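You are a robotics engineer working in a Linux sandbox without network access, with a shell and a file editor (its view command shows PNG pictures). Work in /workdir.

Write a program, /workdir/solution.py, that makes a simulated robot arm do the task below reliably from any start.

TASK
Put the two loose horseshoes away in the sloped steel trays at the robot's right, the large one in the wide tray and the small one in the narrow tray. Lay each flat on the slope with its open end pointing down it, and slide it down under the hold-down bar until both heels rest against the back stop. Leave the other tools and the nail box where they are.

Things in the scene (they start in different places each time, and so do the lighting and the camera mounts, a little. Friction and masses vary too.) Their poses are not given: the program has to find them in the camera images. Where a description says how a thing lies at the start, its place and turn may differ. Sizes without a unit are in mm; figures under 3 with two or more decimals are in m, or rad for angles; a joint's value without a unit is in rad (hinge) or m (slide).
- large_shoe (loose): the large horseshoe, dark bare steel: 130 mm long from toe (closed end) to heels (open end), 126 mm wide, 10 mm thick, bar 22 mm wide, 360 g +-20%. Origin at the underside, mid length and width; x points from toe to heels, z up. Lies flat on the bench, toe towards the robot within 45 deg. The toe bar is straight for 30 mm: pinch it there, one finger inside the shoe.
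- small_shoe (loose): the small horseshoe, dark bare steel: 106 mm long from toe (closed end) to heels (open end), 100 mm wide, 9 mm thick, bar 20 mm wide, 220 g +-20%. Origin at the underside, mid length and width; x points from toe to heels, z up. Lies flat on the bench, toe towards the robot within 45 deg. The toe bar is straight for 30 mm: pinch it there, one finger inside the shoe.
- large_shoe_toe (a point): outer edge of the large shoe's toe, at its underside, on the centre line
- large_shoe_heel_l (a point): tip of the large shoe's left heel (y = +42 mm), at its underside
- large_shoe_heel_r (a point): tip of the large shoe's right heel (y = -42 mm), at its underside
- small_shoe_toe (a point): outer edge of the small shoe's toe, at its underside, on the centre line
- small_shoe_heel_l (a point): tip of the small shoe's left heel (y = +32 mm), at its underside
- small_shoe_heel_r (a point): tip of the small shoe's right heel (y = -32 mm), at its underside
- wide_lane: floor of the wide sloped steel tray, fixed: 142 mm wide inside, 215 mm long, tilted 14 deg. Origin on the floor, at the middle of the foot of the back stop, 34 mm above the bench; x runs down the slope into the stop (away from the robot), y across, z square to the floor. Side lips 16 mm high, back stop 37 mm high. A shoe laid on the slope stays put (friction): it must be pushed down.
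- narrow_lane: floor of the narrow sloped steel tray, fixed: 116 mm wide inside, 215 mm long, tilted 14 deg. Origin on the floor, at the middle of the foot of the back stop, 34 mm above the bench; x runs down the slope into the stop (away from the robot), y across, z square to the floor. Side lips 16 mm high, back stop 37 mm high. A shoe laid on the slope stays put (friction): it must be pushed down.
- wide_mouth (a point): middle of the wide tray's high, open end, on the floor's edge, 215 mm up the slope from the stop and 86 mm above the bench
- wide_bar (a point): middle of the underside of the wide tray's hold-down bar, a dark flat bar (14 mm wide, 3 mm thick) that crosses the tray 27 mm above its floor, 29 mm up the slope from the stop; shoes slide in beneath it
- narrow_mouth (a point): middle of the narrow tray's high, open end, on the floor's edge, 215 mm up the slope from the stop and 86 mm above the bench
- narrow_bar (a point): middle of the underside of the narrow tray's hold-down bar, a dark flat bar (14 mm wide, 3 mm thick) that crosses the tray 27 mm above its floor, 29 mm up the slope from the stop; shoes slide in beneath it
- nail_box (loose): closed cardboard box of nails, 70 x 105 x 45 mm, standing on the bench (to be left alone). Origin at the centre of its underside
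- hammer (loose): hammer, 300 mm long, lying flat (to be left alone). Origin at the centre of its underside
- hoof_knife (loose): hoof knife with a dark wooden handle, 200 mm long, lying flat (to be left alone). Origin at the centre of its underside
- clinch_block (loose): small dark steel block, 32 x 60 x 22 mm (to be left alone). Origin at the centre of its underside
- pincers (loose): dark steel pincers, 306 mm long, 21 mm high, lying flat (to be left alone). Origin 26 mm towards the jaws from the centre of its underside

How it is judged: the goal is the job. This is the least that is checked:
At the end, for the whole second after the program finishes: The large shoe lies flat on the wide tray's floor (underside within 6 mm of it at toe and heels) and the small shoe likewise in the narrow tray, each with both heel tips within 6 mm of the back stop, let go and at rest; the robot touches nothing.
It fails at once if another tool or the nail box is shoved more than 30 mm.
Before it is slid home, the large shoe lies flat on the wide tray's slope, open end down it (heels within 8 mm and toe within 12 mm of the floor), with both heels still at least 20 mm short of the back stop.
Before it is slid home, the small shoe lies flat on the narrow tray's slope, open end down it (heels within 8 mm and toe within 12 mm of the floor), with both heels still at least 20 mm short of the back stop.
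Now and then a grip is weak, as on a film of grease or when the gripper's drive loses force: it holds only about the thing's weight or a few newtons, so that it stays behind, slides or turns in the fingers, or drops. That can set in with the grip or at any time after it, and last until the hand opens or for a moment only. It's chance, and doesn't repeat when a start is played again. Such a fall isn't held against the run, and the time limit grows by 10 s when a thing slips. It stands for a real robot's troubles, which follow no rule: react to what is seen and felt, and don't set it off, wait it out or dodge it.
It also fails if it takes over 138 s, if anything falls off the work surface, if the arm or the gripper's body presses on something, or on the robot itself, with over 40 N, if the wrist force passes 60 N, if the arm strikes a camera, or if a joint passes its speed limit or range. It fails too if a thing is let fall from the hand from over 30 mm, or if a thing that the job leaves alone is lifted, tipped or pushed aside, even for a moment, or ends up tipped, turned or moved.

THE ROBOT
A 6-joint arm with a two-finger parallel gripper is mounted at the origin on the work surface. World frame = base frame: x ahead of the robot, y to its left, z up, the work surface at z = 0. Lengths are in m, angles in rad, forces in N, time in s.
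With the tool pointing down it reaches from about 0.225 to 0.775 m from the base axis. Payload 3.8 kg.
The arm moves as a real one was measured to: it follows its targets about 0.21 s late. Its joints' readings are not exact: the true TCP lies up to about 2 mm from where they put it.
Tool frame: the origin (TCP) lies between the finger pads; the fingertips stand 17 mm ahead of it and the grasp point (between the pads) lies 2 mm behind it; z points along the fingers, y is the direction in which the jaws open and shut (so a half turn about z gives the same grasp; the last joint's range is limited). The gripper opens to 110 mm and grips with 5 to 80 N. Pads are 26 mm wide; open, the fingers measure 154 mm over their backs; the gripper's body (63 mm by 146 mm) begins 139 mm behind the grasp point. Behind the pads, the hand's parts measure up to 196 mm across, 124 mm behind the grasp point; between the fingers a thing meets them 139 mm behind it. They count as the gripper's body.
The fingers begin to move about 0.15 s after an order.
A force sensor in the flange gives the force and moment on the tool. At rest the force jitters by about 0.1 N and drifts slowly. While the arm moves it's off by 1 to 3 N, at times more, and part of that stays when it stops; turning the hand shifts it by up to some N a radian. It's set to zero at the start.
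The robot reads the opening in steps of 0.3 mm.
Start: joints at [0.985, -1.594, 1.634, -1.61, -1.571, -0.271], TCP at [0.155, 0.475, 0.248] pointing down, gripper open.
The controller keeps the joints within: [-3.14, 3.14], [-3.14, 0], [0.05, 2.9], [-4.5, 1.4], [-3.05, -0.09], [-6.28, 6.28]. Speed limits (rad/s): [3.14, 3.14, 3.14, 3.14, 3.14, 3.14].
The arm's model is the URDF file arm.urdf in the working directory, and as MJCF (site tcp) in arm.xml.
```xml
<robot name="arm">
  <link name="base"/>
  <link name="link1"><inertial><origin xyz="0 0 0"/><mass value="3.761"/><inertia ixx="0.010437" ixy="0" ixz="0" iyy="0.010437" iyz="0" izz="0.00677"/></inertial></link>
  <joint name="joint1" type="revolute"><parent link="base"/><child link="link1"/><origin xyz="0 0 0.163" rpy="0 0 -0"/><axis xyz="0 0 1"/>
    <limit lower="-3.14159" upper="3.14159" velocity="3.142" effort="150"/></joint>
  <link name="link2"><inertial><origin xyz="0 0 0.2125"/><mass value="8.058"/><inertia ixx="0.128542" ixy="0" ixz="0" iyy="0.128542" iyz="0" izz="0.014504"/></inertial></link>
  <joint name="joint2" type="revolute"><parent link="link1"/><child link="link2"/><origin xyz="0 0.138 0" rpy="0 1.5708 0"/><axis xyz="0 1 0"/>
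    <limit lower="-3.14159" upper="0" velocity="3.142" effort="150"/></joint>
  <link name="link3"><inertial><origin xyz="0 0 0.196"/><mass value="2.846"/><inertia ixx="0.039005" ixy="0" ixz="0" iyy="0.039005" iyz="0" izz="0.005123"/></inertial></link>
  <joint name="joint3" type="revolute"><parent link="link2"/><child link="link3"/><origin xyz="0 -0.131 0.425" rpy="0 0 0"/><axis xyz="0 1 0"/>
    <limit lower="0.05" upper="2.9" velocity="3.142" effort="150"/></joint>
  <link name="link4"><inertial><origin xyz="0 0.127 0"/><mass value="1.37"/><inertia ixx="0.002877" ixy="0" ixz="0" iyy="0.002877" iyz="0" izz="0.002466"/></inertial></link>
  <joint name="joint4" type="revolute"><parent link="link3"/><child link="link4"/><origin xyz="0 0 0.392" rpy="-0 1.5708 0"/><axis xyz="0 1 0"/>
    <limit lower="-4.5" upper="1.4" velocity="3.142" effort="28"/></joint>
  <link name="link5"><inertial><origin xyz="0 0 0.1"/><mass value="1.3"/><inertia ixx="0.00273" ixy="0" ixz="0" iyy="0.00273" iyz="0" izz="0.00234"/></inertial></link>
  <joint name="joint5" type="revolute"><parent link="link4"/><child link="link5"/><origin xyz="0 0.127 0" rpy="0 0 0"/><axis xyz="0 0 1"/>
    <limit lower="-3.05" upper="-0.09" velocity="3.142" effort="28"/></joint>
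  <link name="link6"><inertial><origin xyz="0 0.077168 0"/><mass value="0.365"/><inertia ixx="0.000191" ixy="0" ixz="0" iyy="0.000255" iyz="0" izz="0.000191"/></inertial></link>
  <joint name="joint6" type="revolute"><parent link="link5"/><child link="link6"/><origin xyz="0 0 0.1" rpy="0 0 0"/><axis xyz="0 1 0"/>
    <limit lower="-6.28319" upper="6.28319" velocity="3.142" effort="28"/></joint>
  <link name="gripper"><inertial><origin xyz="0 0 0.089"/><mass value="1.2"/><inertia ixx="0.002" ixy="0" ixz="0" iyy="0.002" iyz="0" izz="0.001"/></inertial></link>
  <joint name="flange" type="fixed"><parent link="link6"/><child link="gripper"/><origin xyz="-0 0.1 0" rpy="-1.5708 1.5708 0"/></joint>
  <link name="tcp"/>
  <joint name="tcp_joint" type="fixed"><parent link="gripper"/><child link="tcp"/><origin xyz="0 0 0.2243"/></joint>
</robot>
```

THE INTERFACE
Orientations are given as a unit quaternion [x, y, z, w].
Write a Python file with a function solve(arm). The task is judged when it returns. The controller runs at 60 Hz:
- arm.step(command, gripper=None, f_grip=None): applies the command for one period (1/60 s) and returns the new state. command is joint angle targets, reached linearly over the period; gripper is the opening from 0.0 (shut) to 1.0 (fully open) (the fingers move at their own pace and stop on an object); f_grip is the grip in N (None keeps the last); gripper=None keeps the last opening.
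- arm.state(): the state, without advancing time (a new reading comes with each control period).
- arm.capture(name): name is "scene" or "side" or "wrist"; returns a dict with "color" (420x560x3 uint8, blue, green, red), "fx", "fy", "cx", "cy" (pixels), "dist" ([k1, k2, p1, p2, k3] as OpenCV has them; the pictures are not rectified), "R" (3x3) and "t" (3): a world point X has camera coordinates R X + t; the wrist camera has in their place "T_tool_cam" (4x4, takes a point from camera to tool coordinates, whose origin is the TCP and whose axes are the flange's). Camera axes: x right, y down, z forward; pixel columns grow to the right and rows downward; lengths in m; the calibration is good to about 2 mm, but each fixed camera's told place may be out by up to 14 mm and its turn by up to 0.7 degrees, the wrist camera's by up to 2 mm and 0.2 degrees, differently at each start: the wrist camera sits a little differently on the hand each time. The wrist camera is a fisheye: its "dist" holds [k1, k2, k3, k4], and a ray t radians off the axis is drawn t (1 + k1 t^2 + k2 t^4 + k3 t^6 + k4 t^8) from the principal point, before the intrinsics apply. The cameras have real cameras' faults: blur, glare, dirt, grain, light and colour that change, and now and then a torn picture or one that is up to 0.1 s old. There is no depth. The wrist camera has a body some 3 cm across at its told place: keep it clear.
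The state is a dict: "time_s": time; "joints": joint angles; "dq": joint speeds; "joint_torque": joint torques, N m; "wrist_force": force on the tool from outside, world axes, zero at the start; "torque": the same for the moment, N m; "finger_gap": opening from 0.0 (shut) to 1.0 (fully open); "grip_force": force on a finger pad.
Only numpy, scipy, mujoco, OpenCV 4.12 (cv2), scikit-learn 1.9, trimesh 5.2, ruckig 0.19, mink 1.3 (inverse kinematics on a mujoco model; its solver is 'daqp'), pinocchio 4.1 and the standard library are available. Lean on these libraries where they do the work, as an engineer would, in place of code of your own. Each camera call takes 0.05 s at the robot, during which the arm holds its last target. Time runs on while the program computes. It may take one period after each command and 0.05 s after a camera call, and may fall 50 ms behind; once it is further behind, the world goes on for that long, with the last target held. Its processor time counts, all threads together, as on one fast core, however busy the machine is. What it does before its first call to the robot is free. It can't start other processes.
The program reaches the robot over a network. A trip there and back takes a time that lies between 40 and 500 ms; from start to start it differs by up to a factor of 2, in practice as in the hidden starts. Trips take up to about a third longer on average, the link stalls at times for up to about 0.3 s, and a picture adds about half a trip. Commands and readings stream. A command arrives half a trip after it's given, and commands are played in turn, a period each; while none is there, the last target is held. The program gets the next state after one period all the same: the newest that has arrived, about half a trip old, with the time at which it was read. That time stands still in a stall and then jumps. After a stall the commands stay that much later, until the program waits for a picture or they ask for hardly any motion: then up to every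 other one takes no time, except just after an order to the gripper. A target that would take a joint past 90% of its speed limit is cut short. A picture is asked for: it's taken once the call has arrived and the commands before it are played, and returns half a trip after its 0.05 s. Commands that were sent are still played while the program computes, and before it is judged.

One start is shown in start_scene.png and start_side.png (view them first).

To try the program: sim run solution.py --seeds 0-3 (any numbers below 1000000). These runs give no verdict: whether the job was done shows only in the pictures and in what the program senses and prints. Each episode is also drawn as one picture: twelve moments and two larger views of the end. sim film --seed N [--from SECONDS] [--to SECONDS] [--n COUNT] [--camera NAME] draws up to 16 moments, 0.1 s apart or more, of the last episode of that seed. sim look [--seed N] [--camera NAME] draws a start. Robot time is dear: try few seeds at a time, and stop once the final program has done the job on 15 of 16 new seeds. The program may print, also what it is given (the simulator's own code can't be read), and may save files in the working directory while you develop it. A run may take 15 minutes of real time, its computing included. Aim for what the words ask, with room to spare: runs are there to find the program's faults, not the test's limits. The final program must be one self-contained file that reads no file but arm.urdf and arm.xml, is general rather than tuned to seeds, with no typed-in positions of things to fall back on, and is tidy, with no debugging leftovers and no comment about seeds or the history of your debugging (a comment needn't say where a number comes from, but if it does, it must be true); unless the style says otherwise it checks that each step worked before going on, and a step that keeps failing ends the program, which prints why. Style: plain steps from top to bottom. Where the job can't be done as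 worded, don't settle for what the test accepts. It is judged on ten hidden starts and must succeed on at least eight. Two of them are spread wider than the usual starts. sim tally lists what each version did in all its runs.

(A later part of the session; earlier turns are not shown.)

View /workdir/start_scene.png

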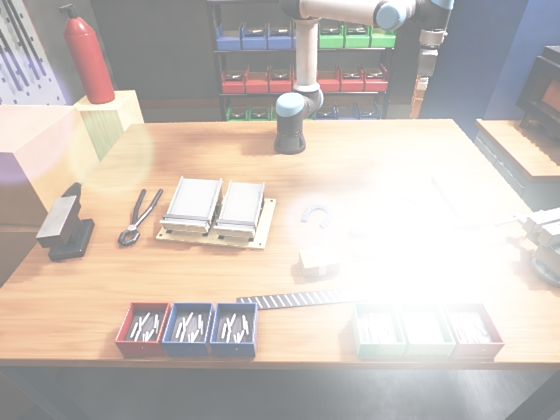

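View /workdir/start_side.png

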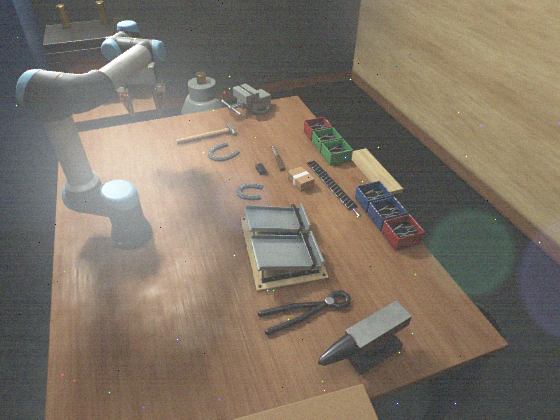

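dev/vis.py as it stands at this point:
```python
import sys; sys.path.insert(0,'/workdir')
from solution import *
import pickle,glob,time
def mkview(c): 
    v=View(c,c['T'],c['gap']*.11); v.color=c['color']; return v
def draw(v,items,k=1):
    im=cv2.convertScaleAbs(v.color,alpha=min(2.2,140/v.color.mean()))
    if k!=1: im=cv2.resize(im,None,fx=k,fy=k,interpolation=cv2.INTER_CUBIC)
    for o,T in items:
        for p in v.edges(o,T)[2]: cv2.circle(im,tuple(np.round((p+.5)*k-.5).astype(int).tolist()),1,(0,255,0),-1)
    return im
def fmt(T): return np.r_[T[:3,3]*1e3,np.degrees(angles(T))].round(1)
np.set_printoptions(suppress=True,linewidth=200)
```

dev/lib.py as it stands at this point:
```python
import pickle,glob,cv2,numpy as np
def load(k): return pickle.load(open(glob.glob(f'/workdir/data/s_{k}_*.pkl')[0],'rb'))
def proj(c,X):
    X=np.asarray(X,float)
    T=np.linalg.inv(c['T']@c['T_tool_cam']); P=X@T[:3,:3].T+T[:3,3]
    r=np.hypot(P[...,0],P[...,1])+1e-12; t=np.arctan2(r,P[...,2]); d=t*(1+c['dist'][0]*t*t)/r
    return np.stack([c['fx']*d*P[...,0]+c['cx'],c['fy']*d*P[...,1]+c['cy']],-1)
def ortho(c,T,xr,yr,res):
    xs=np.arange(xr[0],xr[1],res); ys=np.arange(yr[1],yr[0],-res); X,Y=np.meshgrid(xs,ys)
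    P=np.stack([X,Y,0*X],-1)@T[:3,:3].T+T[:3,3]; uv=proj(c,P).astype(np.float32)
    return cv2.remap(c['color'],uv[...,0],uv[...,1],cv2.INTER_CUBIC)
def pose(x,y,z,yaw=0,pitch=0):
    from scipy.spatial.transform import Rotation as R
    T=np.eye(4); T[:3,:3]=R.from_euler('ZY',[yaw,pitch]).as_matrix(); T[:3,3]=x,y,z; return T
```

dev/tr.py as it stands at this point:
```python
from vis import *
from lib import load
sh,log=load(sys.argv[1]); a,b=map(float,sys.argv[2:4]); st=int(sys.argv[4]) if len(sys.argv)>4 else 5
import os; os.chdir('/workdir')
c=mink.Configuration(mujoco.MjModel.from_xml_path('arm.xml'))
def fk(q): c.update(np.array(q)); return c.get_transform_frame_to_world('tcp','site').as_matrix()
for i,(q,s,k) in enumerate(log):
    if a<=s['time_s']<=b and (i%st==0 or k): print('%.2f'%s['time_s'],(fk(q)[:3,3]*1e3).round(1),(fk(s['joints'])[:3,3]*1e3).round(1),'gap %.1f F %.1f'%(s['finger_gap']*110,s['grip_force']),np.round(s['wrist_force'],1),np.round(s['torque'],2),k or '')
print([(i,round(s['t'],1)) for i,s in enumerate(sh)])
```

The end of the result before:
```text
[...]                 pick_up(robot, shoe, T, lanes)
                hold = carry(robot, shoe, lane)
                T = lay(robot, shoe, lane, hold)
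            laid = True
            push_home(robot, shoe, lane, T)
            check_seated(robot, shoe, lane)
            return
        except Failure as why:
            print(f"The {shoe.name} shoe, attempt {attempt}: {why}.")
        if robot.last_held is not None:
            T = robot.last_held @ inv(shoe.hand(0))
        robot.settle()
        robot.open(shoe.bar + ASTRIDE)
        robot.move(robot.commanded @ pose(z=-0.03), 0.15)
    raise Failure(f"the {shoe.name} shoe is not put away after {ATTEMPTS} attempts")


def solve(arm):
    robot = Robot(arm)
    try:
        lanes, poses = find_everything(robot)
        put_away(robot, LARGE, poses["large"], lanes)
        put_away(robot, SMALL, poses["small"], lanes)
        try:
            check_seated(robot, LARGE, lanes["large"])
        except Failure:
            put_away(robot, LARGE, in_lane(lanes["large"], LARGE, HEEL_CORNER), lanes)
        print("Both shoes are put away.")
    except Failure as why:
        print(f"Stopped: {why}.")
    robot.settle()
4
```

```bash
cd /workdir; cat > dev/t12.py <<'EOF'
from vis import *
from lib import load,ortho
sh=load(1834441)[0]
ims=[cv2.convertScaleAbs(ortho(sh[i],pose(z=z),(.58,.72),(.12,.26),.0003),alpha=2.2) for i,z in ((9,.01),(9,.022),(13,.022),(19,.022))]
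for im in ims: im[::33,::2]=(0,255,0); im[::2,::33]=(0,255,0)
cv2.imwrite('/workdir/pics/m.png',np.hstack(ims))
import os; os.chdir('/workdir')
class A:
    def __init__(s): s.q=np.array([0.985,-1.594,1.634,-1.61,-1.571,-0.271]); s.v=0
    def state(s): return dict(joints=s.q,dq=0*s.q,finger_gap=1,grip_force=0,wrist_force=np.zeros(3),time_s=0)
    def step(s,q,**k): s.v=max(s.v,np.abs(q-s.q).max()*60); s.q=np.array(q); return s.state()
for x,y,yaw in ((.62,-.42,-.45),(.70,-.42,-.45),(.70,-.42,.2),(.72,-.15,0),(.5,-.1,-.5),(.52,-.1,.3)):
    a=A(); r=Robot(a); L=pose(x,y,.034,yaw,SLOPE); out=[]
    for G in (pose(.5,-.46,.3)@HAND_DOWN,in_lane(L,LARGE,.055,.06)@LARGE.hand(0),in_lane(L,SMALL,0)@SMALL.hand(0),in_lane(L,SMALL,0)@pose(0,-.075)@SMALL.hand(.09)):
        r.move(G); out.append((round(np.linalg.norm((r.commanded-G)[:3,3])*1e3,1),round(a.q[2],2),round(a.v,1)))
    print(x,y,yaw,np.array(out).tolist())
EOF
python dev/t12.py
```

View /workdir/pics/m.png

```text
0.62 -0.42 -0.45 [[0.0, 0.93, 1.7], [0.0, 1.29, 1.7], [0.0, 1.19, 1.7], [0.0, 0.85, 1.7]]
0.7 -0.42 -0.45 [[0.0, 0.93, 1.7], [0.0, 1.02, 1.7], [0.0, 0.87, 1.7], [0.0, 0.37, 1.7]]
0.7 -0.42 0.2 [[0.0, 0.93, 1.7], [0.0, 0.95, 1.7], [0.0, 0.88, 1.7], [15.4, 0.05, 2.5]]
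0.72 -0.15 0 [[0.0, 0.93, 1.7], [0.0, 1.33, 1.7], [0.0, 1.25, 1.7], [0.0, 0.9, 1.7]]
0.5 -0.1 -0.5 [[0.0, 0.93, 1.7], [0.0, 1.95, 1.7], [0.0, 1.95, 1.7], [0.0, 1.78, 1.7]]
0.52 -0.1 0.3 [[0.0, 0.93, 1.7], [0.0, 1.91, 1.7], [0.0, 1.91, 1.7], [0.0, 1.6, 1.7]]
```

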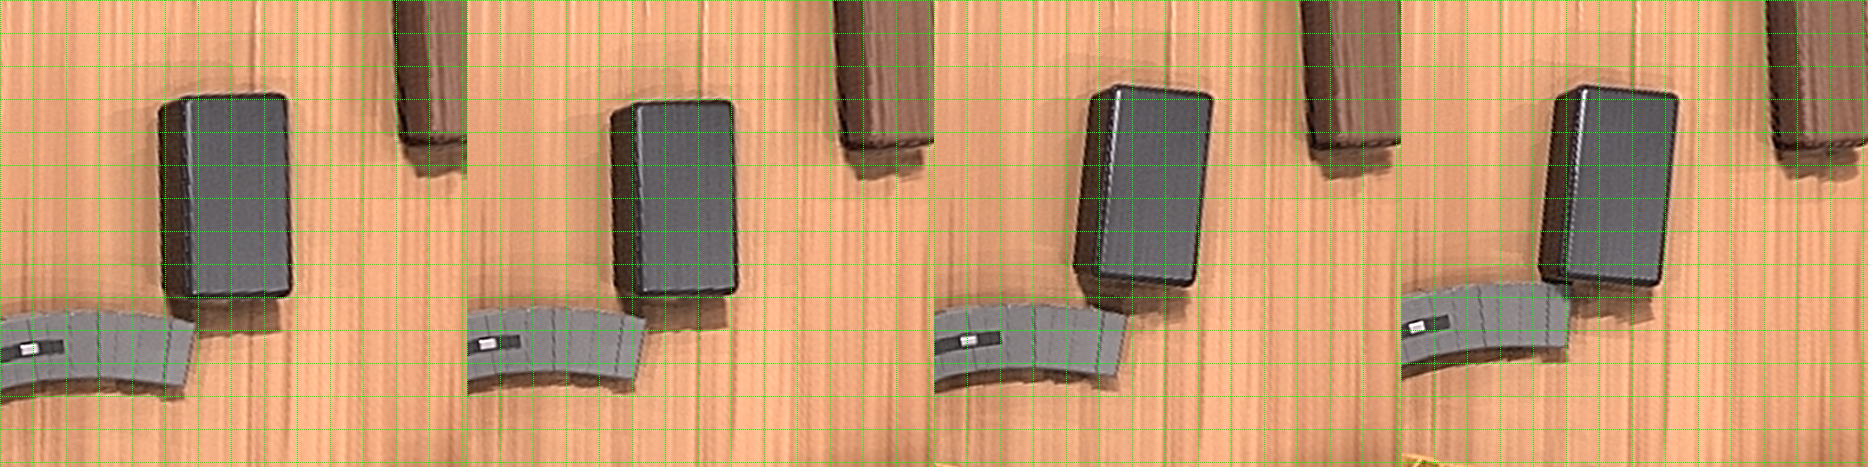

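```bash
cd /workdir; cat > dev/t12.py <<'EOF'
from vis import *
from lib import load,ortho
rows=[]
for k,ids in ((1834441,(9,10,13,16)),(1909909,(9,10,11,12))):
    sh=load(k)[0]
    ims=[cv2.convertScaleAbs(ortho(sh[i],pose(z=.022),(.54,.72),(.07,.25),.0004),alpha=2.2) for i in ids]
    for im in ims: im[::25,::3]=(0,255,0); im[::3,::25]=(0,255,0)
    rows.append(np.hstack(ims))
cv2.imwrite('/workdir/pics/m.png',np.vstack(rows))
EOF
python dev/t12.py; python dev/tr.py 1834441 51.05 51.3 1 | cut -c1-120; python dev/tr.py 1909909 55.1 55.45 1| cut -c1-120
```

View /workdir/pics/m.png

```text
51.05 [546.  110.1  17.3] [546.  110.1  17.3] gap 44.1 F 0.0 [-0.6 -1.1 -0.4] [-0.07  0.05 -0.01] 
51.07 [546.  110.1  17.3] [545.9 110.1  17.3] gap 44.1 F 0.0 [-1.  -0.6 -0.6] [-0.07  0.04 -0.02] 
51.08 [546.  110.1  17.3] [545.9 110.1  17.3] gap 44.1 F 0.0 [-0.5 -0.8 -0.4] [-0.06  0.04 -0.01] 
51.10 [546.  110.1  17.3] [546.  110.1  17.3] gap 43.4 F 0.0 [-0.7 -1.  -0.4] [-0.07  0.04 -0.01] 
51.12 [546.  110.1  17.3] [546.  110.1  17.3] gap 39.1 F 0.0 [-0.8 -1.4 -0.4] [-0.07  0.03 -0.01] 
51.14 [546.  110.1  17.3] [545.9 110.1  17.3] gap 34.8 F 0.0 [-0.5 -1.1 -0.1] [-0.07  0.04 -0.  ] 
51.16 [546.  110.1  17.3] [546.  110.1  17.3] gap 29.8 F 1.7 [ 1.9 -0.7 -1.6] [ 0.13 -1.07 -0.06] 
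51.17 [546.  110.1  17.3] [546.1 110.1  17.4] gap 24.2 F 8.5 [-0.7 -1.4  4.5] [-0.5   1.47  0.  ] 
51.18 [546.  110.1  17.3] [546.  110.1  17.4] gap 21.5 F 41.9 [-9.1 -4.4  2.1] [-1.11  1.98 -0.29] 
51.20 [546.  110.1  17.3] [545.9 109.9  17.3] gap 17.9 F 63.4 [ 1.9 -3.  -0.9] [-0.39 -0.74 -0.06] 
51.22 [546.  110.1  17.3] [545.9 109.9  17.3] gap 17.6 F 67.3 [-0.7  0.2  0.2] [ 0.08  0.11 -0.01] 
51.23 [546.  110.1  17.3] [545.9 110.   17.3] gap 17.2 F 67.3 [-1.2 -1.9  0.1] [-0.3   0.21  0.01] 
51.25 [546.  110.1  17.3] [545.9 110.   17.3] gap 17.2 F 67.4 [-0.9 -2.1  0.3] [-0.37  0.19  0.01] 
51.27 [546.  110.1  17.3] [545.9 110.   17.3] gap 17.2 F 67.4 [-0.9 -1.7  0.1] [-0.33  0.2   0.01] 
51.28 [546.  110.1  17.3] [545.9 110.   17.3] gap 17.2 F 67.4 [-1.1 -1.7  0.7] [-0.34  0.2   0.01] 
51.30 [546.  110.1  17.3] [545.9 110.   17.3] gap 17.2 F 67.4 [-0.9 -1.7  0.5] [-0.34  0.19  0.01] 
[(0, 2.8), (1, 5.6), (2, 8.3), (3, 10.9), (4, 16.4), (5, 23.5), (6, 27.7), (7, 34.2), (8, 42.4), (9, 46.2), (10, 53.4), 
55.11 [545.  109.9  17.4] [545.  109.9  17.4] gap 44.1 F 0.0 [-1.2 -1.   0.5] [-0.05  0.05  0.  ] 
55.12 [545.  109.9  17.4] [545.  109.9  17.4] gap 44.1 F 0.0 [-1.1 -1.1  0.5] [-0.05  0.05  0.  ] 
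55.14 [545.  109.9  17.4] [545.  109.9  17.4] gap 42.4 F 0.0 [-1.1 -1.1  0.6] [-0.04  0.05  0.  ] 
55.18 [545.  109.9  17.4] [545.1 109.9  17.4] gap 32.5 F 1.0 [-0.1 -1.  -0.6] [ 0.04 -0.52 -0.03] 
55.20 [545.  109.9  17.4] [545.2 110.   17.5] gap 27.2 F 0.6 [ 1.8 -1.1  0.7] [-0.22 -0.63 -0.03] 
55.21 [545.  109.9  17.4] [545.2 109.9  17.5] gap 24.2 F 8.7 [-2.7 -1.8  4.7] [-0.47  2.16  0.01] 
55.23 [545.  109.9  17.4] [545.  109.8  17.4] gap 19.2 F 59.6 [-1.8 -4.4  2.3] [-1.27  0.48 -0.2 ] 
55.24 [545.  109.9  17.4] [545.  109.8  17.4] gap 17.6 F 66.5 [-1.2 -0.3 -0. ] [0.11 0.24 0.15] 
55.26 [545.  109.9  17.4] [545.  109.9  17.4] gap 17.2 F 67.5 [-1.5 -1.1 -0.5] [-0.14  0.24  0.05] 
55.27 [545.  109.9  17.4] [545.  109.9  17.4] gap 17.2 F 67.5 [-1.  -1.2 -0.3] [-0.06  0.16  0.04] 
55.28 [545.  109.9  17.4] [545.  109.9  17.4] gap 17.2 F 67.5 [-1.4 -1.3 -0.3] [-0.13  0.21  0.03] 
55.30 [545.  109.9  17.4] [545.  109.9  17.4] gap 17.2 F 67.5 [-1.6 -1.2 -0.7] [-0.14  0.2   0.04] 
55.33 [545.  109.9  17.4] [545.  109.9  17.4] gap 17.2 F 67.5 [-1.  -1.1 -0.2] [-0.15  0.2   0.04] 
55.35 [545.  109.9  17.4] [545.  109.9  17.4] gap 17.2 F 67.5 [-1.3 -1.  -0.1] [-0.15  0.2   0.04] 
55.37 [545.  109.9  17.4] [545.  109.9  17.4] gap 17.2 F 67.5 [-1.3 -1.1 -0.2] [-0.15  0.19  0.04] 
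55.38 [545.  109.9  17.4] [545.  109.9  17.4] gap 17.2 F 67.5 [-1.1 -1.   0.1] [-0.16  0.21  0.05] 
55.39 [545.  109.9  17.4] [545.  109.9  17.4] gap 13.6 F 69.8 [-1.2 -0.1  0. ] [0.21 0.32 0.1 ] 
55.41 [545.  109.9  17.4] [545.  109.9  17.4] gap 12.6 F 63.1 [-1.7 -0.5 -0.4] [0.1  0.21 0.05] 
55.42 [545.  109.9  17.4] [545.  109.9  17.4] gap 12.6 F 59.5 [-1.6 -0.4  0.2] [0.02 0.15 0.07] 
55.43 [545.  109.9  17.4] [545.  109.9  17.4] gap 12.9 F 58.5 [-1.6 -0.2  0.3] [-0.01  0.16  0.07] 
55.45 [545.  109.9  17.4] [545.  109.9  17.4] gap 12.9 F 57.2 [-1.2 -0.5  0.3] [0.01 0.15 0.06] 
[(0, 2.8), (1, 5.6), (2, 8.3), (3, 11.0), (4, 16.8), (5, 24.0), (6, 28.3), (7, 35.4), (8, 46.6), (9, 50.3), (10, 57.5),
```

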